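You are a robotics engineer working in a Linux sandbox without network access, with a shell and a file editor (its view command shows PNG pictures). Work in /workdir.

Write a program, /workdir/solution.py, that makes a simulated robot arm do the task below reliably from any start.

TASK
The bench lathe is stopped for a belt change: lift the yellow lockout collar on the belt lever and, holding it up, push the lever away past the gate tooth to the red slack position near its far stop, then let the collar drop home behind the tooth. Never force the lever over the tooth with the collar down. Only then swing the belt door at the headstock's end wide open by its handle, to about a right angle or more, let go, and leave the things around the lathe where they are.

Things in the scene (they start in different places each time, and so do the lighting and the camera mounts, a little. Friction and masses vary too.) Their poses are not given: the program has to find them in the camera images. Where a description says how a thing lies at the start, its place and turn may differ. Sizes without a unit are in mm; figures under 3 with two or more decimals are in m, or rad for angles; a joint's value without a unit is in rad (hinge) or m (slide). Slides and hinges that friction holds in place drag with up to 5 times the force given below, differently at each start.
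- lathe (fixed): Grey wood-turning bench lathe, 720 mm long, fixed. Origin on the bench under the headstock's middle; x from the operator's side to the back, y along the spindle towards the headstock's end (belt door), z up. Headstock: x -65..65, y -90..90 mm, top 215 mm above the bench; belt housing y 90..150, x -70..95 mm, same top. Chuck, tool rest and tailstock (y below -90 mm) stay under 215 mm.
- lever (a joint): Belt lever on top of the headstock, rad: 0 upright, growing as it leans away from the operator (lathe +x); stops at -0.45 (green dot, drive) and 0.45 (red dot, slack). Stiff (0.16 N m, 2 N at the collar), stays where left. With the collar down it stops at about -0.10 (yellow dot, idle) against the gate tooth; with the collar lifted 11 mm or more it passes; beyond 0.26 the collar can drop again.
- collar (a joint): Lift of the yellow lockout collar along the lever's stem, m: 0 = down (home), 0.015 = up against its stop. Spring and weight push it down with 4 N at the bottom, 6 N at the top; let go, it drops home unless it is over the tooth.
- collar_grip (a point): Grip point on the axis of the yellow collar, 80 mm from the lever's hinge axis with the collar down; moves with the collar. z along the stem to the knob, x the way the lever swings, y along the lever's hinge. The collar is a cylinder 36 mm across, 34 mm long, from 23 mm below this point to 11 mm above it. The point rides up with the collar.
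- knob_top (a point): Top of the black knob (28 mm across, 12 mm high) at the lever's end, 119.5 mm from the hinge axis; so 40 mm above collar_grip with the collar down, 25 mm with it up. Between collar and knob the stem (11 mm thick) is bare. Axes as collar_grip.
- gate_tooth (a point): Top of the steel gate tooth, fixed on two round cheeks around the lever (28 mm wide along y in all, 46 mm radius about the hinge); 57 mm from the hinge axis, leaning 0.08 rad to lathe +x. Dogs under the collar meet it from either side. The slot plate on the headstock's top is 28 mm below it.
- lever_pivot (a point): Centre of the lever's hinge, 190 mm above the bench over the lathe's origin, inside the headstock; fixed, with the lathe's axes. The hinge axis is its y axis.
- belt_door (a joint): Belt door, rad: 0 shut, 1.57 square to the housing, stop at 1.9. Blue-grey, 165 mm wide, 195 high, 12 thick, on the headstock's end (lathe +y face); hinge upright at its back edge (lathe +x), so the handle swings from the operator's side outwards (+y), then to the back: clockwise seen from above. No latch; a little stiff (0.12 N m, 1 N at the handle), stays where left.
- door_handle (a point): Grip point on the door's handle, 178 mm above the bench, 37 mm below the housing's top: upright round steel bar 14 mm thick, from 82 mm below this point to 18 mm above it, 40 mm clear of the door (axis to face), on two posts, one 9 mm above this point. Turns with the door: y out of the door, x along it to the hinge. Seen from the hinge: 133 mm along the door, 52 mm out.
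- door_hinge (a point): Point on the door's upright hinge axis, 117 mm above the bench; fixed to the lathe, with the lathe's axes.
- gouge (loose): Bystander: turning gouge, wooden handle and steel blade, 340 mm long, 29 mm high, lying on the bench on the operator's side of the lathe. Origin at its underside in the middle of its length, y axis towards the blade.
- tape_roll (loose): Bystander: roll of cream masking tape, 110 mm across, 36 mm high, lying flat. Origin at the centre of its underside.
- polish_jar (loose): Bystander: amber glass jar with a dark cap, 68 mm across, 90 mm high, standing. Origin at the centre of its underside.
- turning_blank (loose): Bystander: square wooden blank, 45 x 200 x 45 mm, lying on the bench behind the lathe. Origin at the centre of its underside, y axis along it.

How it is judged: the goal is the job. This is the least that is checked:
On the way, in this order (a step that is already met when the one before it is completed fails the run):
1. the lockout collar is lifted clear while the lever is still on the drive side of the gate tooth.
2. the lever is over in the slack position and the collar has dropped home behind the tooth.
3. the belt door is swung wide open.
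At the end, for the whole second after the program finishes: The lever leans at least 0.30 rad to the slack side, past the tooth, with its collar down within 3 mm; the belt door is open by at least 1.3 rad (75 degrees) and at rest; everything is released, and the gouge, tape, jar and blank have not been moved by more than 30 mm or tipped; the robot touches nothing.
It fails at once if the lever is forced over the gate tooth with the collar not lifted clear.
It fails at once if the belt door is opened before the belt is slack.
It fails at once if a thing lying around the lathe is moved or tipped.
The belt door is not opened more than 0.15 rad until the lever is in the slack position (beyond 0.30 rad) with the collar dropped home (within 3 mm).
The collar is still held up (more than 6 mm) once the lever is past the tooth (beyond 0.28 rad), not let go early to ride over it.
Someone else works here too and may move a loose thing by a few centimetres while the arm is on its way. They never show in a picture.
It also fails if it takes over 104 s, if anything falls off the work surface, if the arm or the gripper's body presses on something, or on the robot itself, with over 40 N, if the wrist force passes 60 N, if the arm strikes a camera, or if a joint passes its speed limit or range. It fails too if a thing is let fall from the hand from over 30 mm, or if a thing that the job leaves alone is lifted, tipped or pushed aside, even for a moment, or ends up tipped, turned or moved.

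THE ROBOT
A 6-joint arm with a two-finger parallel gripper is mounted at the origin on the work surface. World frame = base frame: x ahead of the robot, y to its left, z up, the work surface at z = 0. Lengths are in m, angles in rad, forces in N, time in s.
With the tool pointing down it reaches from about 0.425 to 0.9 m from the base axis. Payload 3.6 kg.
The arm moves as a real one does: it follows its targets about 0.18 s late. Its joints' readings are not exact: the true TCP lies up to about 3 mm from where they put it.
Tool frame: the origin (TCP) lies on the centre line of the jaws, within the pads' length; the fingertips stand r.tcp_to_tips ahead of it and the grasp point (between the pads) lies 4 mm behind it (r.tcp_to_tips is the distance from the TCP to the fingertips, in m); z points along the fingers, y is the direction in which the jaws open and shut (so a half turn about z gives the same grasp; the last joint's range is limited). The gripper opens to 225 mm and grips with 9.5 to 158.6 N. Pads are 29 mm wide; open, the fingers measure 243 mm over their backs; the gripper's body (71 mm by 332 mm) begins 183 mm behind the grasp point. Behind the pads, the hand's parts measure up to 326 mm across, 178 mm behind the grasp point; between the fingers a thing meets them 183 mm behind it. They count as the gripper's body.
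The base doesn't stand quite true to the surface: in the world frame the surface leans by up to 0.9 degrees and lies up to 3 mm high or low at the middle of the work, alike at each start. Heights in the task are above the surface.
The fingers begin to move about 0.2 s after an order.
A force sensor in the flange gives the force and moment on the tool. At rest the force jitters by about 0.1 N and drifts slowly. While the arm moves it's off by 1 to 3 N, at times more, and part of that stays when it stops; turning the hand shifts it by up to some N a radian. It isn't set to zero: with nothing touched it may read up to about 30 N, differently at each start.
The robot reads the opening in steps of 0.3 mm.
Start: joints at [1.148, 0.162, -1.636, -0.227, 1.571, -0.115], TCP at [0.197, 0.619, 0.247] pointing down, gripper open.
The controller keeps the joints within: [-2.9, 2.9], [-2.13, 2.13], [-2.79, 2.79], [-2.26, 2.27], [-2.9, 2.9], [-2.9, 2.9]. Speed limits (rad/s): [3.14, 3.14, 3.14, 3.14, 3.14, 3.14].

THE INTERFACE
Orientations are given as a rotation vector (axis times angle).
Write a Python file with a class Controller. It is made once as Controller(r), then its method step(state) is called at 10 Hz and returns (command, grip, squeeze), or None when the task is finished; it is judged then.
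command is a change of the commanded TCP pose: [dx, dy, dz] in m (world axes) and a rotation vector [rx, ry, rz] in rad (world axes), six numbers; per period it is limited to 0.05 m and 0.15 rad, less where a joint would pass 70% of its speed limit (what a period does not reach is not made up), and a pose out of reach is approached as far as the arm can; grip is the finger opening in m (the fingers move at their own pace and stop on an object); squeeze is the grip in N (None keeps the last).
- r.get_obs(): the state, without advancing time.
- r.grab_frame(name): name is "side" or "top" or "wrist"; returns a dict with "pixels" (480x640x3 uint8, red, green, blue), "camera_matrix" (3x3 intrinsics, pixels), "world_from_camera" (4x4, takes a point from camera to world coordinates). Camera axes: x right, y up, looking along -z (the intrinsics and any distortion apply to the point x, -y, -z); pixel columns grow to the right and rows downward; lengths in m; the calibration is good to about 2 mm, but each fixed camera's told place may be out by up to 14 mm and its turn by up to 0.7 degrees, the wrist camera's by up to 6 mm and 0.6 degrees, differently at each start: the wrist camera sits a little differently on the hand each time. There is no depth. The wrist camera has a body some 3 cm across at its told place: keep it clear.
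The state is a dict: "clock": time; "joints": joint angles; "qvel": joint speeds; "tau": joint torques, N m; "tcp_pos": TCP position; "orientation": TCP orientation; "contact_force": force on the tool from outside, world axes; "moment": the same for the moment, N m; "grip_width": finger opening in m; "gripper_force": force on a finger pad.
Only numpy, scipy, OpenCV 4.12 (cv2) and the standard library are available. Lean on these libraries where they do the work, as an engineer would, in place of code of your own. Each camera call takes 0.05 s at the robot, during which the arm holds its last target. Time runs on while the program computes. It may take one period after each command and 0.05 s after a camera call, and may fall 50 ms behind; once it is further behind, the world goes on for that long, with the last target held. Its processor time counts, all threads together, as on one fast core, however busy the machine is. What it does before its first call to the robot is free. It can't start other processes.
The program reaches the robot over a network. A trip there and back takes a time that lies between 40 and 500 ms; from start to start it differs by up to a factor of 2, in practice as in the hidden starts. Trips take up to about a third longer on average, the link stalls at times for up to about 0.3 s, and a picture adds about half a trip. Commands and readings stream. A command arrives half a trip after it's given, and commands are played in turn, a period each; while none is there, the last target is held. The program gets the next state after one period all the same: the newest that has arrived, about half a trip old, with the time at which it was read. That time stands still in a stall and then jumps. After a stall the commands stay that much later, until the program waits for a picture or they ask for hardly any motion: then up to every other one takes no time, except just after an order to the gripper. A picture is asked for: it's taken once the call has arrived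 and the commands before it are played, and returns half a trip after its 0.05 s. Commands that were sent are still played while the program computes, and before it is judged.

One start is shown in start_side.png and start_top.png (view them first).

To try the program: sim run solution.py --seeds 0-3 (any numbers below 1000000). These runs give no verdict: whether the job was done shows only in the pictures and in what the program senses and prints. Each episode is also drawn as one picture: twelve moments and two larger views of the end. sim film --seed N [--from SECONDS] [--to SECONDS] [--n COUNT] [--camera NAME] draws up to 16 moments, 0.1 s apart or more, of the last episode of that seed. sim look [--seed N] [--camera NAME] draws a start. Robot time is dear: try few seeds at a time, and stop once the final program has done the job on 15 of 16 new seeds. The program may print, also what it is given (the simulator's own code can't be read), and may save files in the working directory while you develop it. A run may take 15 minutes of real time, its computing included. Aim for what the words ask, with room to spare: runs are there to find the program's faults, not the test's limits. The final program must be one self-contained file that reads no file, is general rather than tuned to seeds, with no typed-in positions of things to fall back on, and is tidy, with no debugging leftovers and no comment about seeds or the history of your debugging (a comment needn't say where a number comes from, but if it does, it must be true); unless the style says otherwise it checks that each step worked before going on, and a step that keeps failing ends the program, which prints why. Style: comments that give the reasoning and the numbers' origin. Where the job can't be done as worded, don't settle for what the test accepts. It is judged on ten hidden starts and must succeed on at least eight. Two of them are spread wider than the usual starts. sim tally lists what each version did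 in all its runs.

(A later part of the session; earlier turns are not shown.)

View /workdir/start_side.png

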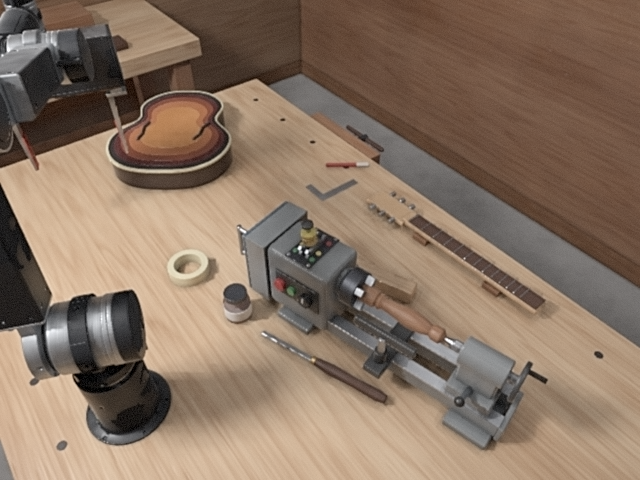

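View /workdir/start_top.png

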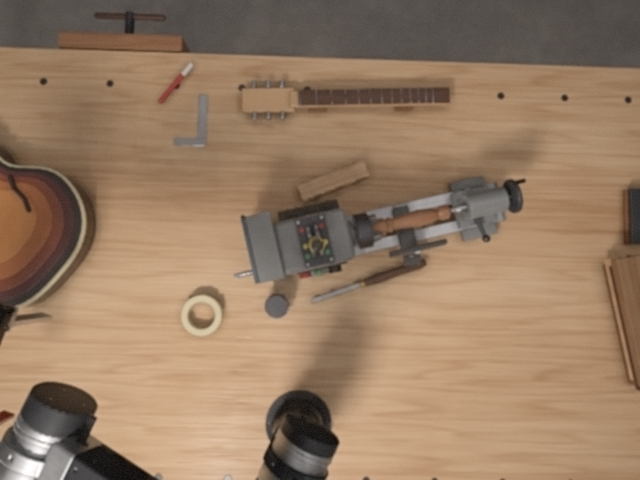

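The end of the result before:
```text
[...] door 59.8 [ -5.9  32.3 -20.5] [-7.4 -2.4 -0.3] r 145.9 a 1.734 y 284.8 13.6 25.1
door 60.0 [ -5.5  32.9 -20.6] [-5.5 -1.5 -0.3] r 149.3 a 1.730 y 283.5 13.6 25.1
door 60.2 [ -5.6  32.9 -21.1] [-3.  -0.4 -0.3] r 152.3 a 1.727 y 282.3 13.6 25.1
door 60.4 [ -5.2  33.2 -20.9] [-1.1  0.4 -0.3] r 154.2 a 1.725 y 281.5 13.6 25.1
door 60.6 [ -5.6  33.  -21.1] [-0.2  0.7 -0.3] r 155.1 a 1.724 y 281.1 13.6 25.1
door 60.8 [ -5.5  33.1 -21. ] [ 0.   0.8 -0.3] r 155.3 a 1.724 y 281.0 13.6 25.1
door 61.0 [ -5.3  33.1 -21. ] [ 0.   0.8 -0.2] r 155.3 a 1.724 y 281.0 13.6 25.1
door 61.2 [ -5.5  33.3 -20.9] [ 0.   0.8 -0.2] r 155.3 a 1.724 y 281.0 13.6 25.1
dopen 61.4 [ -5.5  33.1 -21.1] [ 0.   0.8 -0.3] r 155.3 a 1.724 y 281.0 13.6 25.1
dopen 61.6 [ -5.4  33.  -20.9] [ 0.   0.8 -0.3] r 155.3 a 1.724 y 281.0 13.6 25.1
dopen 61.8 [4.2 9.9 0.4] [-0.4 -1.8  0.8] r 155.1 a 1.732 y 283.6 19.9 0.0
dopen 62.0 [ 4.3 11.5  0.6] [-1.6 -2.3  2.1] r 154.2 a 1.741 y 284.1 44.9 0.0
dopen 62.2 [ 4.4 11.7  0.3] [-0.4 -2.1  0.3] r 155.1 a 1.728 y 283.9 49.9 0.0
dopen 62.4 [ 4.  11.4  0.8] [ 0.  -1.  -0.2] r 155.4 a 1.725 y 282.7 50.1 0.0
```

```bash
cd /workdir; cat > kin.py <<'E'
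import numpy as np
from scipy.spatial.transform import Rotation as Rot
def ik(T):
    p=T[:3,3];z=T[:3,2];W=p-.3798*z
    q1=np.arctan2(W[1],W[0])-np.arcsin(.0748/np.hypot(*W[:2]));x1=np.array([np.cos(q1),np.sin(q1),0]);y1=np.array([-x1[1],x1[0],0])
    d=np.cross(z,y1);d/=np.linalg.norm(d);E=W-.2409*d;r=E@x1;h=E[2]-.2799
    c=(r*r+h*h-.4294**2-.3445**2)/(2*.4294*.3445);e=np.arccos(c)
    q2=np.arctan2(r,h)-np.arctan2(.3445*np.sin(e),.4294+.3445*c);q3=-e;q4=np.arctan2(d@x1,d[2])-q2+q3
    q5=np.pi/2+np.arcsin(z@y1);q6=np.arctan2(T[:3,1]@d,T[:3,0]@d)
    return np.array([q1,q2,q3,q4,q5,-q6])
E
cat > t5.py <<'E'
import pickle,numpy as np
from kin import *
np.set_printoptions(precision=1,suppress=True,linewidth=190)
L,F,lathe,par=pickle.load(open('d/exp.pk','rb'))
print(ik(L[0][1]),L[0][0]['joints'])
for i,(s,T,g,tag) in enumerate(L):
    if tag in('close','side','lift','swing','open') and (i%2==0) or tag[:1]=='d' and i%4==0 or 22<s['clock']<24.2:
        q=ik(L[i-5][1]);print(tag,round(s['clock'],1),(s['joints']-q)*1e3,((q-ik(L[i-6][1]))*1e3),s['tau'],s['contact_force'])
E
python3 t5.py
```

View /workdir/pics/film_3_1.png

```text
[ 1.1  0.2 -1.6 -0.2  1.6 -0.1] [ 1.1  0.2 -1.6 -0.2  1.6 -0.1]
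 22.0 [ 4.4  2.5  9.   9.1 -4.6  3.4] [-11.9  -4.6 -29.6 -34.6  13.8  -7.2] [-12.5 -50.5  23.4 -18.9   3.1  -1.8] [ -4.1 -13.9  -7.5]
 22.1 [ 2.3  0.7  2.  -0.5 -1.7  2.2] [ 0.4  1.7 -1.  -2.9 -0.2  0.4] [-12.8 -19.6  22.8 -19.4   3.1  -1.8] [ -3.8 -13.4  -7.7]
 22.2 [ 1.1 -2.2 -1.  -6.1 -0.3  1. ] [ 1.1  4.8 -2.7 -7.9 -0.4  1.1] [ -5.8   4.3  21.  -18.7   3.   -1.4] [ -3.9 -13.2  -5.8]
 22.3 [-0.5 -1.2 -2.  -7.6  0.3 -0.6] [  1.7   7.2  -4.  -11.7  -0.6   1.6] [  5.8   1.8  21.5 -19.3   2.7  -0.5] [ -4.5 -13.6  -6.3]
 22.4 [-2.5 -3.  -0.7 -2.8  1.  -2.5] [  2.    9.   -4.9 -14.5  -0.8   2. ] [ 15.5   0.9  21.5 -19.4   2.3   0.3] [ -4.2 -13.7  -7.3]
 22.5 [-2.   2.2 -2.4 -7.8  1.9 -4.3] [  2.3  10.2  -5.3 -16.3  -0.9   2.2] [ 12.9  -0.3  21.3 -19.4   1.3   2.1] [ -4.  -13.6  -7. ]
 22.6 [-1.4  1.9 -1.8 -5.8  2.8 -2.3] [  2.3  10.7  -5.4 -16.8  -0.9   2.3] [ 12.8  -1.   21.1 -19.3   0.3   1.9] [ -4.5 -14.2  -6.7]
 22.7 [-0.6  1.7 -1.4 -4.5  3.6 -1.2] [  2.2  10.6  -5.1 -16.3  -0.8   2.2] [ 12.6  -1.7  21.  -19.2  -0.8   1.9] [ -3.9 -14.3  -7.3]
 22.8 [ 0.   1.4 -1.1 -3.7  2.4 -0.5] [  2.    9.6  -4.4 -14.7  -0.8   1.9] [ 12.6  -2.4  20.9 -19.1  -0.5   1.9] [ -4.  -13.2  -6.9]
 22.9 [ 0.  -0.3 -0.3 -0.9  1.8 -0.3] [  1.6   7.9  -3.5 -11.9  -0.6   1.6] [ 12.6  -3.1  20.9 -19.   -0.5   1.8] [ -3.7 -13.3  -6.9]
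 23.0 [ 0.1 -1.2  0.1  0.4  1.3 -0.1] [ 1.1  5.3 -2.3 -8.  -0.4  1. ] [ 12.5  -3.3  20.8 -18.9  -0.5   1.9] [ -4.3 -13.5  -7.4]
 23.1 [ 0.1 -1.6  0.2  0.9  1.  -0. ] [ 0.4  1.9 -0.8 -2.9 -0.1  0.4] [ 12.6  -2.9  20.7 -18.8  -0.5   1.9] [ -4.4 -13.6  -7.1]
 23.2 [ 0.3 -1.   0.  -0.1  0.7  0.3] [0. 0. 0. 0. 0. 0.] [ 12.6  -2.6  20.6 -18.8  -0.5   1.9] [ -4.3 -13.7  -6.8]
 23.3 [ 0.3 -0.8 -0.  -0.4  0.6  0.4] [0. 0. 0. 0. 0. 0.] [ 12.6  -2.5  20.5 -18.8  -0.5   1.8] [ -4.6 -13.7  -6.9]
 23.4 [ 0.3 -0.8 -0.1 -0.5  0.5  0.5] [0. 0. 0. 0. 0. 0.] [ 12.6  -2.5  20.5 -18.8  -0.5   1.8] [ -4.5 -13.5  -6.8]
 23.5 [ 0.3 -0.7 -0.2 -0.5  0.5  0.5] [0. 0. 0. 0. 0. 0.] [ 12.5  -2.5  20.5 -18.8  -0.5   1.8] [ -4.3 -13.6  -7. ]
 23.6 [ 0.3 -0.7 -0.1 -0.5  0.4  0.5] [0. 0. 0. 0. 0. 0.] [ 12.5  -2.5  20.5 -18.8  -0.5   1.8] [ -4.4 -13.7  -7. ]
 23.7 [ 0.3 -0.7 -0.1 -0.5  0.4  0.5] [0. 0. 0. 0. 0. 0.] [ 12.5  -2.5  20.5 -18.8  -0.5   1.8] [ -4.3 -13.7  -7. ]
 23.8 [ 0.3 -0.7 -0.1 -0.5  0.4  0.6] [0. 0. 0. 0. 0. 0.] [ 12.4  -2.5  20.5 -18.8  -0.5   1.9] [ -4.2 -13.6  -6.8]
 23.9 [ 0.4 -0.7 -0.1 -0.5  0.4  0.6] [0. 0. 0. 0. 0. 0.] [ 12.4  -2.5  20.5 -18.8  -0.5   1.8] [ -3.9 -13.6  -7. ]
 24.0 [ 0.3 -0.7 -0.2 -0.5  0.4  0.6] [0. 0. 0. 0. 0. 0.] [ 12.4  -2.5  20.5 -18.8  -0.5   1.8] [ -4.  -13.6  -6.9]
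 24.1 [ 0.3 -0.7 -0.1 -0.5  0.4  0.6] [0. 0. 0. 0. 0. 0.] [ 12.3  -2.5  20.5 -18.8  -0.5   1.8] [ -4.2 -13.4  -7.1]
close 24.2 [ 0.3 -0.7 -0.1 -0.5  0.4  0.6] [0. 0. 0. 0. 0. 0.] [ 12.3  -2.5  20.5 -18.7  -0.5   1.8] [ -4.3 -13.7  -6.9]
close 24.4 [ 0.3 -0.7 -0.2 -0.5  0.4  0.6] [0. 0. 0. 0. 0. 0.] [ 12.2  -2.5  20.5 -18.7  -0.5   1.8] [ -4.1 -13.6  -7.1]
close 24.6 [ 0.3 -0.7 -0.1 -0.5  0.4  0.5] [0. 0. 0. 0. 0. 0.] [ 12.1  -2.5  20.5 -18.7  -0.5   1.8] [ -4.2 -13.6  -7.1]
close 24.8 [ 0.3 -0.7 -0.1 -0.5  0.4  0.6] [0. 0. 0. 0. 0. 0.] [ 12.1  -2.5  20.5 -18.7  -0.5   1.9] [ -4.2 -13.3  -6.7]
close 25.0 [ 0.3 -0.7 -0.1 -0.8 -0.3  0.6] [0. 0. 0. 0. 0. 0.] [ 12.1  -2.5  20.5 -18.1  -0.2   1.8] [ -1.2 -13.6  -7.7]
close 25.2 [ 0.3 -0.7 -0.1 -0.8 -0.3  0.6] [0. 0. 0. 0. 0. 0.] [ 12.1  -2.5  20.5 -18.1  -0.1   1.9] [ -1.2 -13.7  -7.8]
close 25.4 [ 0.3 -0.7 -0.1 -0.8 -0.3  0.6] [0. 0. 0. 0. 0. 0.] [ 12.1  -2.5  20.5 -18.1  -0.2   1.9] [ -1.3 -13.7  -7.7]
close 25.6 [ 0.3 -0.7 -0.1 -0.8 -0.3  0.5] [0. 0. 0. 0. 0. 0.] [ 12.1  -2.5  20.5 -18.1  -0.1   1.8] [ -1.3 -13.7  -7.6]
side 25.8 [ 0.3 -0.7 -0.1 -0.8 -0.2  0.6] [0. 0. 0. 0. 0. 0.] [ 12.1  -2.5  20.5 -18.1  -0.1   1.9] [ -1.3 -13.8  -7.7]
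side 26.0 [ 0.3 -0.7 -0.1 -0.8 -0.3  0.6] [0. 0. 0. 0. 0. 0.] [ 14.2  -4.1  19.7 -18.3  -0.2   1.9] [ -1.3 -13.7  -7.7]
side 26.2 [-0.4  0.3  0.7 -1.1 -0.9  0.4] [ 1.7 -1.  -1.2 -0.7 -0.7  1.7] [ 15.4 -10.1  17.8 -17.1   0.6   1.9] [  0.1 -18.1  -6.3]
side 26.4 [-0.3  0.3  0.5 -1.4 -1.2  0.6] [0. 0. 0. 0. 0. 0.] [ 15.6 -10.4  17.5 -17.    0.6   1.9] [  0.3 -18.5  -6.1]
side 26.6 [-0.3  0.3  0.5 -1.4 -1.1  0.7] [0. 0. 0. 0. 0. 0.] [ 15.6 -10.4  17.5 -17.    0.6   1.9] [  0.2 -18.5  -6.3]
side 26.8 [-0.3  0.3  0.5 -1.5 -1.2  0.7] [0. 0. 0. 0. 0. 0.] [ 15.6 -10.4  17.5 -17.    0.6   1.9] [  0.2 -18.4  -6.2]
side 27.0 [-0.3  0.3  0.5 -1.4 -1.2  0.7] [0. 0. 0. 0. 0. 0.] [  9.   -5.4  20.3 -16.2   0.8   1.5] [  0.3 -18.5  -6.1]
side 27.2 [ 1.4 -0.7 -0.7 -2.2 -1.9  2.4] [0. 0. 0. 0. 0. 0.] [  8.   -4.3  21.3 -15.9   1.    1.2] [  0.3 -18.4  -6. ]
side 27.4 [ 1.4 -0.7 -0.7 -2.2 -1.9  2.4] [0. 0. 0. 0. 0. 0.] [  8.   -4.3  21.4 -15.8   1.    1.2] [  0.2 -18.3  -6. ]
side 27.6 [ 1.4 -0.7 -0.7 -2.2 -1.8  2.3] [0. 0. 0. 0. 0. 0.] [  8.   -4.2  21.4 -15.8   1.    1.2] [  0.4 -18.4  -6.3]
side 27.8 [ 1.4 -0.7 -0.7 -2.2 -1.8  2.4] [0. 0. 0. 0. 0. 0.] [  6.7  -3.3  21.9 -15.7   1.    1.1] [  0.2 -18.4  -5.9]
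side 28.0 [ 3.2 -1.6 -1.9 -3.  -2.5  4.1] [-1.7  1.   1.2  0.7  0.7 -1.7] [  0.5   1.7  25.1 -14.8   1.3   0.6] [  0.3 -18.4  -6.2]
side 28.2 [ 3.1 -1.7 -1.9 -2.9 -2.5  4.1] [0. 0. 0. 0. 0. 0.] [  0.4   1.9  25.4 -14.6   1.4   0.5] [  0.2 -18.5  -6.1]
side 28.4 [ 3.1 -1.7 -1.9 -2.9 -2.5  4. ] [0. 0. 0. 0. 0. 0.] [  0.4   1.9  25.4 -14.6   1.4   0.5] [  0.5 -18.5  -6.1]
side 28.6 [ 3.1 -1.6 -1.9 -2.9 -2.5  4. ] [0. 0. 0. 0. 0. 0.] [  0.4   2.   25.4 -14.6   1.4   0.5] [  0.3 -18.4  -6.1]
side 28.8 [ 3.1 -1.7 -1.9 -3.  -2.5  4. ] [0. 0. 0. 0. 0. 0.] [  7.   -3.1  22.6 -15.4   1.1   0.9] [  0.3 -18.5  -6. ]
side 29.0 [ 1.4 -0.7 -0.7 -2.2 -1.8  2.4] [0. 0. 0. 0. 0. 0.] [  8.   -4.2  21.6 -15.7   1.    1.1] [  0.3 -18.4  -5.8]
side 29.2 [ 1.4 -0.7 -0.7 -2.2 -1.9  2.4] [0. 0. 0. 0. 0. 0.] [  8.   -4.2  21.5 -15.8   1.    1.2] [  0.4 -18.2  -6.3]
lift 29.4 [ 1.4 -0.7 -0.7 -2.2 -1.8  2.4] [0. 0. 0. 0. 0. 0.] [  8.   -4.2  21.4 -15.8   1.    1.2] [  0.5 -18.3  -6.2]
lift 29.6 [ 1.4 -0.7 -0.7 -2.2 -1.9  2.3] [0. 0. 0. 0. 0. 0.] [  7.7  -6.1  21.8 -15.4   1.    1.2] [  0.5 -18.6  -6.1]
lift 29.8 [ 1.7  0.7 -1.3 -4.2 -2.   2.6] [-0.3 -1.4  0.6  2.1  0.1 -0.3] [  5.4 -21.6  24.9 -10.6   1.1   1. ] [  0.2 -18.4  -6.2]
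lift 30.0 [ 2.3  3.5 -2.5 -8.4 -2.2  3.2] [-0.3 -1.4  0.6  2.1  0.1 -0.3] [  3.1 -38.6  28.7  -4.5   1.2   0.8] [  0.2 -18.6  -6.1]
lift 30.2 [  2.8   6.1  -3.6 -11.6  -2.4   3.7] [-0.3 -1.4  0.6  2.1  0.1 -0.3] [  0.6 -50.8  32.8  -0.1   1.3   0.6] [  1.1 -22.7   1.9]
lift 30.4 [  3.3   6.5  -4.8 -11.6  -4.2   4.2] [-0.3 -1.4  0.6  2.1  0.1 -0.3] [ -2.  -52.8  37.   -0.4   2.4   0.4] [  8.1 -26.5  -3.5]
lift 30.6 [  3.9   6.8  -6.1 -11.2  -6.2   4.8] [-0.3 -1.4  0.6  2.1  0.1 -0.3] [ -4.6 -54.9  41.4  -0.8   3.5   0.1] [ 10.6 -29.3  -7.1]
lift 30.8 [  4.2   6.9  -7.3 -11.3  -7.7   5.3] [-0.3 -1.4  0.6  2.1  0.1 -0.3] [ -4.1 -55.   45.6  -0.6   4.1  -0.1] [ 11.6 -31.1  -7.8]
lift 31.0 [  4.1   7.1  -7.5 -11.1  -7.9   5.9] [-0.3 -1.4  0.6  2.1  0.1 -0.3] [ -4.7 -55.3  44.8  -1.2   4.3  -0.3] [ 10.2 -29.9  -8.6]
lift 31.2 [  4.2   7.   -7.4 -10.9  -8.    6.5] [-0.3 -1.4  0.6  2.1  0.1 -0.3] [ -5.1 -55.2  44.9  -1.2   4.4  -0.5] [ 10.2 -29.2  -8.3]
lift 31.4 [  4.3   7.   -7.4 -10.9  -8.2   7. ] [-0.3 -1.4  0.6  2.1  0.1 -0.3] [ -5.5 -55.2  45.1  -1.2   4.5  -0.8] [ 10.4 -28.8  -8.3]
lift 31.6 [  4.4   7.5  -7.7 -11.6  -8.4   7.5] [-0.3 -1.3  0.6  2.1  0.1 -0.3] [ -5.7 -55.1  45.3  -1.3   4.6  -1. ] [ 10.2 -28.6  -8.7]
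lift 31.8 [  4.4   7.1  -7.5 -10.8  -8.6   8.1] [-0.3 -1.3  0.6  2.1  0.1 -0.3] [ -6.  -55.1  45.6  -1.4   4.8  -1.2] [ 10.1 -27.9  -8.7]
lift 32.0 [  4.5   7.1  -7.6 -10.8  -8.8   8.6] [-0.3 -1.3  0.6  2.1  0.1 -0.3] [ -6.3 -55.1  45.9  -1.4   4.9  -1.4] [ 10.2 -27.4  -8.9]
lift 32.2 [  4.5   7.2  -7.8 -10.8  -9.    9.2] [-0.3 -1.3  0.6  2.1  0.1 -0.3] [ -6.4 -55.2  46.3  -1.6   5.   -1.7] [  9.5 -27.4  -9.1]
lift 32.4 [  4.6   7.2  -7.8 -10.7  -9.2   9.7] [-0.3 -1.3  0.7  2.1  0.1 -0.3] [ -6.6 -55.1  46.6  -1.7   5.1  -1.9] [  9.5 -26.3  -9.5]
lift 32.6 [  4.7   7.4  -8.  -11.   -9.4   9.9] [-0.3 -1.3  0.7  2.1  0.1 -0.3] [ -6.9 -55.1  46.8  -1.8   5.2  -1.7] [  9.4 -26.3  -9.6]
lift 32.8 [  4.7   7.3  -8.1 -10.5  -9.6   9.3] [-0.3 -1.3  0.7  2.1  0.1 -0.3] [ -7.  -55.2  47.3  -2.    5.4  -1.7] [  9.2 -26.   -9.7]
lift 33.0 [  4.8   7.3  -8.1 -10.7  -9.8   9.3] [-0.3 -1.3  0.7  2.1  0.1 -0.3] [ -7.3 -55.1  47.5  -2.    5.5  -1.7] [  9.1 -25.4  -9.6]
lift 33.2 [  4.8   7.2  -8.1 -10.3 -10.    9.3] [-0.3 -1.3  0.7  2.1  0.1 -0.3] [ -7.6 -55.1  47.8  -2.1   5.6  -1.7] [  9.1 -25.2  -9.5]
lift 33.4 [  5.    7.9  -8.5 -11.3 -10.3   9.5] [-0.3 -1.3  0.7  2.1  0.1 -0.3] [ -7.5 -54.9  48.1  -2.3   5.7  -1.7] [  8.8 -25.1  -9.8]
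lift 33.6 [  4.9   7.6  -8.4 -10.7 -10.3   9.4] [0. 0. 0. 0. 0. 0.] [ -7.6 -55.   48.1  -2.3   5.7  -1.7] [  8.7 -25.2  -9.9]
lift 33.8 [  4.9   7.5  -8.4 -10.7 -10.3   9.3] [0. 0. 0. 0. 0. 0.] [ -7.6 -55.1  48.1  -2.3   5.7  -1.7] [  8.9 -25.1 -10.2]
lift 34.0 [  4.9   7.5  -8.4 -10.7 -10.2   9.4] [0. 0. 0. 0. 0. 0.] [ -7.6 -55.1  48.1  -2.3   5.7  -1.7] [  9.1 -25.  -10.3]
lift 34.2 [  4.9   7.5  -8.4 -10.6 -10.2   9.3] [0. 0. 0. 0. 0. 0.] [ -7.6 -55.1  48.2  -2.3   5.7  -1.7] [  8.7 -25.2 -10. ]
lift 34.4 [  4.9   7.5  -8.3 -10.6 -10.2   9.4] [0. 0. 0. 0. 0. 0.] [ -7.6 -55.1  48.1  -2.3   5.7  -1.7] [  8.9 -25.2 -10.2]
lift 34.6 [  4.9   7.5  -8.4 -10.6 -10.3   9.4] [0. 0. 0. 0. 0. 0.] [ -7.6 -55.1  48.1  -2.3   5.7  -1.7] [  9.  -25.1 -10.1]
lift 34.8 [  4.9   7.5  -8.3 -10.6 -10.2   9.4] [0. 0. 0. 0. 0. 0.] [ -7.6 -55.1  48.1  -2.3   5.7  -1.7] [  8.8 -25.3 -10. ]
lift 35.0 [  4.9   7.5  -8.4 -10.6 -10.3   9.3] [0. 0. 0. 0. 0. 0.] [ -7.6 -55.1  48.1  -2.3   5.7  -1.7] [  8.8 -25.2 -10. ]
lift 35.2 [  4.9   7.5  -8.3 -10.6 -10.3   9.3] [0. 0. 0. 0. 0. 0.] [ -7.6 -55.1  48.1  -2.3   5.7  -1.7] [  8.8 -25.1 -10. ]
lift 35.4 [  4.9   7.5  -8.4 -10.6 -10.2   9.4] [0. 0. 0. 0. 0. 0.] [ -7.6 -55.1  48.2  -2.3   5.7  -1.7] [  9.  -25.2 -10. ]
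swing 36.1 [  4.9   7.5  -8.3 -10.6 -10.3   9.3] [0. 0. 0. 0. 0. 0.] [ -7.6 -55.1  48.1  -2.3   5.7  -1.7] [  8.8 -25.2 -10. ]
swing 36.3 [  4.9   7.5  -8.4 -10.6 -10.2   9.4] [0. 0. 0. 0. 0. 0.] [ -7.6 -55.1  48.1  -2.3   5.7  -1.7] [  8.8 -25.3  -9.9]
swing 36.5 [  4.9   7.5  -6.1  -6.8 -10.3   9.3] [0. 0. 0. 0. 0. 0.] [ 13.  -46.6  53.3  -2.    3.8  -1.2] [  4.9 -24.1 -11.8]
swing 36.7 [  4.1   3.9  -0.4   6.2 -10.6   3.3] [ 11.2   3.6  26.3  35.4 -15.3   6.1] [18.2 -0.7 60.  -5.6  2.2  2.2] [ -2.8 -21.  -14.4]
swing 36.9 [  4.4   3.2   1.5   8.5 -11.    3.7] [ 10.8   5.4  26.6  34.3 -14.7   6.1] [17.5 -5.8 61.1 -6.1  2.   1.9] [ -4.2 -20.3 -14.3]
swing 37.1 [  4.1   3.7   1.3   8.  -10.5   3.6] [ 10.3   7.1  26.9  33.4 -14.1   6.2] [17.5 -7.2 62.  -6.2  1.8  1.9] [ -4.2 -20.5 -14.4]
swing 37.3 [ 2.3  2.8 -3.1  2.4 -8.   2.6] [  9.9   8.5  27.3  32.7 -13.5   6.2] [17.4 -8.5 62.7 -6.2  1.7  1.9] [ -4.6 -20.2 -13.5]
swing 37.5 [ 3.7  4.9  1.5  7.7 -9.8  3.6] [  9.5   9.8  27.7  32.1 -12.9   6.2] [ 17.4 -10.1  63.4  -6.3   1.5   1.9] [ -4.7 -20.2 -13.8]
swing 37.7 [ 2.8  4.4 -0.7  4.9 -8.5  3.1] [  9.1  10.9  28.1  31.7 -12.4   6.2] [ 17.3 -11.6  63.9  -6.4   1.4   1.9] [ -5.1 -19.7 -13.5]
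swing 37.9 [ 3.3  5.8  1.8  7.6 -9.2  3.5] [  8.7  12.   28.5  31.4 -11.8   6.2] [ 17.3 -13.3  64.5  -6.4   1.3   1.9] [ -6.3 -19.8 -12.4]
swing 38.1 [ 1.   2.8 -5.5 -0.5 -6.1  1.9] [  8.3  13.   29.   31.2 -11.3   6.2] [ 17.3 -14.6  65.   -6.4   1.2   1.9] [ -6.  -20.4 -12.5]
swing 38.3 [ 0.4  2.  -7.5 -2.4 -5.2  1.4] [  7.9  13.9  29.5  31.1 -10.8   6.2] [ 17.2 -16.5  65.3  -6.5   1.1   1.9] [ -6.3 -20.4 -11.8]
swing 38.5 [ 0.3  2.  -7.6 -2.6 -5.   1.3] [  7.5  14.8  30.   31.  -10.3   6.2] [ 17.2 -18.3  65.5  -6.5   0.9   1.9] [ -6.2 -19.8 -11.9]
swing 38.7 [ -0.3   0.8 -10.2  -5.1  -4.    0.8] [ 7.2 15.7 30.6 31.1 -9.8  6.2] [ 17.1 -20.1  65.8  -6.5   0.8   1.9] [ -7.5 -20.  -11.2]
swing 38.9 [ -0.4   0.8 -10.1  -5.   -3.9   0.8] [ 6.8 16.5 31.3 31.2 -9.4  6.1] [ 17.1 -22.   66.   -6.5   0.7   1.9] [ -7.7 -19.8 -11.7]
swing 39.1 [ 0.7  3.8 -4.7  0.4 -5.4  1.7] [ 6.5 17.3 32.1 31.3 -8.9  6.1] [ 17.1 -24.1  66.1  -6.5   0.6   1.9] [ -8.4 -19.8 -11. ]
swing 39.3 [ 0.1  2.4 -7.3 -2.1 -4.5  1.2] [ 6.2 18.1 32.9 31.6 -8.5  6.1] [ 17.1 -25.9  66.2  -6.5   0.5   1.9] [ -8.8 -18.7 -10.6]
swing 39.5 [ 0.5  4.1 -4.3  0.7 -5.1  1.6] [ 5.9 18.9 33.9 31.9 -8.1  6.1] [ 17.  -28.   66.2  -6.5   0.4   1.9] [ -8.5 -19.6  -9.7]
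swing 39.7 [ 0.   2.6 -6.9 -1.7 -4.3  1.1] [ 5.6 19.8 35.  32.4 -7.7  6. ] [ 17.  -29.9  66.2  -6.4   0.3   1.9] [ -8.9 -18.8  -9.3]
swing 39.9 [ -4.4 -14.6 -37.1 -29.    1.9  -3.9] [ 5.3 20.7 36.2 32.9 -7.4  6. ] [ 17.  -31.1  66.1  -6.4   0.2   2. ] [ -9.8 -19.5  -9.2]
swing 40.1 [-0.2  2.  -7.9 -2.6 -3.8  0.8] [ 5.  21.6 37.7 33.6 -7.   6. ] [ 16.3 -38.4  63.7  -7.2   0.2   1.9] [ -8.5 -18.9  -8.7]
swing 40.3 [ -1.7  -5.  -19.6 -12.9  -1.7  -1.1] [ 4.8 22.7 39.5 34.5 -6.7  5.9] [ 16.9 -35.   65.7  -6.   -0.    2. ] [ -9.3 -19.3  -7.9]
swing 40.5 [ -1.9  -6.7 -22.7 -15.4  -1.2  -1.5] [ 4.5 24.  41.7 35.5 -6.4  5.9] [ 16.8 -37.6  65.5  -5.9  -0.1   2. ] [ -9.4 -19.1  -8.4]
swing 40.7 [ -1.9  -7.3 -23.5 -16.   -1.1  -1.6] [ 4.3 25.4 44.4 36.9 -6.1  5.9] [ 16.7 -39.8  65.   -5.6  -0.2   2. ] [ -9.  -18.9  -7.8]
swing 40.9 [ -1.8  -7.7 -24.3 -16.5  -1.   -1.6] [ 4.1 27.2 48.  38.8 -5.8  5.9] [ 16.4 -43.7  63.4  -5.6  -0.3   2. ] [ -8.9 -19.2  -5.9]
swing 41.1 [ -1.4  -6.  -21.9 -14.1  -1.7  -1.1] [0. 0. 0. 0. 0. 0.] [ 16.3 -47.9  60.8  -6.5  -0.3   1.9] [ -8.2 -19.   -6.6]
swing 41.3 [ -0.8  -1.4 -13.   -7.   -2.6  -0.1] [0. 0. 0. 0. 0. 0.] [ 16.5 -45.8  60.8  -6.4  -0.3   1.9] [ -9.4 -19.   -6.2]
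swing 41.5 [ -0.7  -0.9 -11.9  -6.2  -2.7   0. ] [0. 0. 0. 0. 0. 0.] [ 16.6 -45.6  60.8  -6.4  -0.3   1.9] [ -9.5 -19.   -6.1]
swing 41.7 [ -0.7  -0.9 -11.8  -6.1  -2.7   0.1] [0. 0. 0. 0. 0. 0.] [ 16.5 -45.6  60.8  -6.4  -0.3   1.9] [ -9.5 -19.   -6.3]
swing 41.9 [ -0.7  -0.9 -11.8  -6.1  -2.7   0. ] [0. 0. 0. 0. 0. 0.] [ 16.5 -45.6  60.8  -6.4  -0.3   1.9] [ -9.5 -18.8  -6.4]
swing 42.1 [ -0.7  -0.8 -11.8  -6.1  -2.7   0. ] [0. 0. 0. 0. 0. 0.] [ 16.6 -45.6  60.8  -6.4  -0.3   1.9] [ -9.5 -19.1  -6.1]
open 42.9 [ -0.7  -0.9 -11.8  -6.1  -2.7   0. ] [0. 0. 0. 0. 0. 0.] [ 16.5 -45.6  60.8  -6.4  -0.3   2. ] [ -9.5 -19.1  -6.5]
open 43.1 [ -0.7  -0.9 -11.8  -6.1  -2.7   0.1] [0. 0. 0. 0. 0. 0.] [ 16.5 -45.6  60.8  -6.4  -0.3   2. ] [ -9.4 -19.   -6.3]
open 43.3 [ 0.1 -0.9 -9.4 -6.2 -2.5  0. ] [0. 0. 0. 0. 0. 0.] [ 11.8 -45.5  57.   -3.6   0.2   1.9] [ -1.9 -13.   -4.7]
open 43.5 [ 0.5 -0.9 -3.2 -3.1 -2.5  0.1] [0. 0. 0. 0. 0. 0.] [ 12.  -45.1  56.4  -2.8   1.5   2. ] [ -1.1 -13.2  -4.6]
open 43.7 [ 0.5 -0.9 -1.1 -1.4 -0.6  0. ] [0. 0. 0. 0. 0. 0.] [ 12.2 -44.8  56.4  -2.9   1.2   2. ] [ -1.3 -13.2  -5. ]
open 43.9 [ 0.5 -0.9 -0.5 -0.7 -0.1  0.1] [0. 0. 0. 0. 0. 0.] [ 12.2 -44.4  56.4  -2.9   1.2   2. ] [ -1.1 -13.4  -5.1]
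dclose 51.8 [-0.2 -0.4  1.4  1.7  1.  -0.9] [0. 0. 0. 0. 0. 0.] [ 12.4 -13.5  22.3 -17.9   1.8  -0.4] [ 3.6 -9.7 -5. ]
dclose 52.2 [-0.2 -0.4  1.4  1.7  1.  -0.9] [0. 0. 0. 0. 0. 0.] [ 12.4 -13.5  22.3 -17.8   1.8   0.1] [ 4.  -9.9 -5. ]
dclose 52.6 [-0.2 -0.4  1.4  1.9  1.  -0.9] [0. 0. 0. 0. 0. 0.] [ 12.3 -13.5  22.3 -17.8   1.7   0.5] [ -5.3 -13.1   3.5]
dclose 53.0 [ 0.1 -0.4  1.   1.7  2.2 -0.9] [0. 0. 0. 0. 0. 0.] [ 11.2 -13.5  23.6 -17.8   1.1   0.5] [ -9.5 -10.9  13.5]
door 53.4 [ 0.  -0.4  1.   1.8  2.1 -0.9] [0. 0. 0. 0. 0. 0.] [ 11.2 -13.5  23.6 -17.8   1.1   0.5] [ -9.6 -11.1  13.5]
door 53.8 [ 0.1 -0.4  1.   1.8  2.1 -0.9] [0. 0. 0. 0. 0. 0.] [ 13.1 -12.4  24.1 -17.8   1.1   1. ] [ -9.6 -10.9  13.5]
door 54.2 [ 0.2 -1.2 -0.7 -0.5  2.  -0.3] [1.7 0.8 0.8 0.  0.  8.5] [ 14.   -4.7  32.9 -13.9   1.1   1.8] [  4.2 -12.5  11.5]
door 54.6 [-0.1 -2.1 -3.  -3.5  1.9 -0.3] [ 3.3  1.8  1.9  0.1  0.  17. ] [ 15.2  -0.7  39.1 -10.    1.2   1.9] [  8.5 -14.   18.8]
door 55.0 [ 0.  -1.9 -3.1 -4.2  1.8  0.5] [ 4.6  3.   3.2  0.2  0.  24.2] [15.  -1.1 39.9 -9.   1.2  2. ] [  6.9 -13.4  18.7]
door 55.4 [-0.7 -2.5 -4.3 -5.6  1.7 -4.1] [ 5.4  4.4  4.9  0.4  0.  30. ] [14.3 -2.  41.6 -7.1  1.3  2. ] [  3.9 -13.5  18.9]
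door 55.8 [-0.4 -2.4 -5.2 -8.   1.7 -4.3] [ 5.8  6.   6.9  0.8  0.  34.3] [12.7 -4.  44.4 -3.2  1.3  2. ] [ -0.7 -13.9  18. ]
door 56.2 [ 1.  -0.4 -3.6 -9.5  1.6  4.8] [ 5.6  7.6  8.9  1.3  0.  37.2] [13.1 -6.9 45.5 -1.   1.3  2. ] [  0.6 -13.7  15.8]
door 56.6 [ 0.4 -0.1 -3.4 -9.8  1.4  4.9] [ 4.9  9.  10.9  1.9  0.  38.7] [14.4 -9.5 45.6 -0.7  1.3  2.1] [  2.1 -16.5  13.3]
door 57.0 [ -0.1   0.   -3.2 -10.    1.3   4.7] [ 4.  10.  12.6  2.6  0.  38.9] [ 15.9 -12.1  45.9  -0.5   1.3   2.1] [  3.1 -18.7  13. ]
door 57.4 [ -1.5  -3.5  -7.9 -11.2   1.2  -8.3] [ 2.8 10.5 13.9  3.3  0.  38. ] [ 17.2 -14.5  46.2  -0.6   1.2   2.1] [  3.6 -19.1  12.2]
door 57.8 [ -1.2  -0.1  -3.4 -10.    1.    3.8] [ 1.6 10.5 14.4  3.9  0.  36.1] [ 18.5 -17.1  46.7  -0.7   1.2   2.1] [  3.5 -22.   12.3]
door 58.2 [ -1.4  -0.4  -3.8 -10.1   0.7   3.1] [ 0.6 10.1 14.3  4.2  0.  33.4] [ 18.7 -19.3  47.2  -1.    1.3   2.1] [ -0.  -21.9  12.3]
door 58.6 [ -1.2  -2.2  -6.5 -10.7  -0.3  -2.7] [-0.3  9.2 13.5  4.3 -0.  29.9] [ 15.9 -21.3  47.6  -1.3   1.8   2.1] [  0.8 -24.9  12.9]
door 59.0 [  1.3  -2.4  -6.9 -10.4  -5.   -3. ] [-0.8  8.  12.   4.  -0.  25.8] [  2.9 -22.8  48.3  -1.9   4.4   2. ] [ -1.4 -31.9  13.1]
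door 59.4 [  2.7  -2.7  -7.2 -10.2  -7.6  -3.4] [-1.1  6.5 10.   3.5 -0.  21.1] [  0.2 -23.8  48.8  -2.4   5.6   2. ] [ -2.9 -36.   15.7]
door 59.8 [ 2.6 -2.1 -6.4 -9.6 -7.7 -1.4] [-1.   4.8  7.5  2.7 -0.  15.7] [  0.2 -24.8  49.1  -2.9   5.5   2. ] [ -4.5 -36.4  15.6]
door 60.2 [ 2.7 -2.7 -7.2 -9.6 -7.7 -2.8] [-0.7  2.9  4.6  1.7 -0.   9.6] [  0.3 -25.6  49.3  -3.1   5.5   2. ] [ -5.8 -36.6  16.2]
door 60.6 [ 2.9 -3.2 -8.  -9.8 -7.7 -4.4] [-0.2  0.8  1.3  0.5 -0.   2.8] [  0.3 -26.   49.2  -3.3   5.5   1.9] [ -6.6 -36.6  16.1]
door 61.0 [ 2.9 -3.  -7.7 -9.7 -7.7 -3.7] [0. 0. 0. 0. 0. 0.] [  0.3 -25.9  49.3  -3.3   5.5   1.9] [ -6.3 -36.6  16.1]
dopen 61.4 [ 2.9 -3.  -7.7 -9.6 -7.7 -3.7] [0. 0. 0. 0. 0. 0.] [  0.3 -25.9  49.3  -3.3   5.5   1.9] [ -6.5 -36.7  16.2]
dopen 61.8 [ 3.1 -1.8 -7.8 -9.2 -1.4 -3.7] [0. 0. 0. 0. 0. 0.] [  0.3 -40.8  49.3  -4.8   1.1   1.9] [ -3.3 -11.7  -5.3]
dopen 62.2 [ 2.8 -0.4 -1.9 -2.   0.1 -0.3] [0. 0. 0. 0. 0. 0.] [-14.4 -40.2  57.   -4.6   1.6   1.9] [ -2.7 -13.4  -5.3]
```

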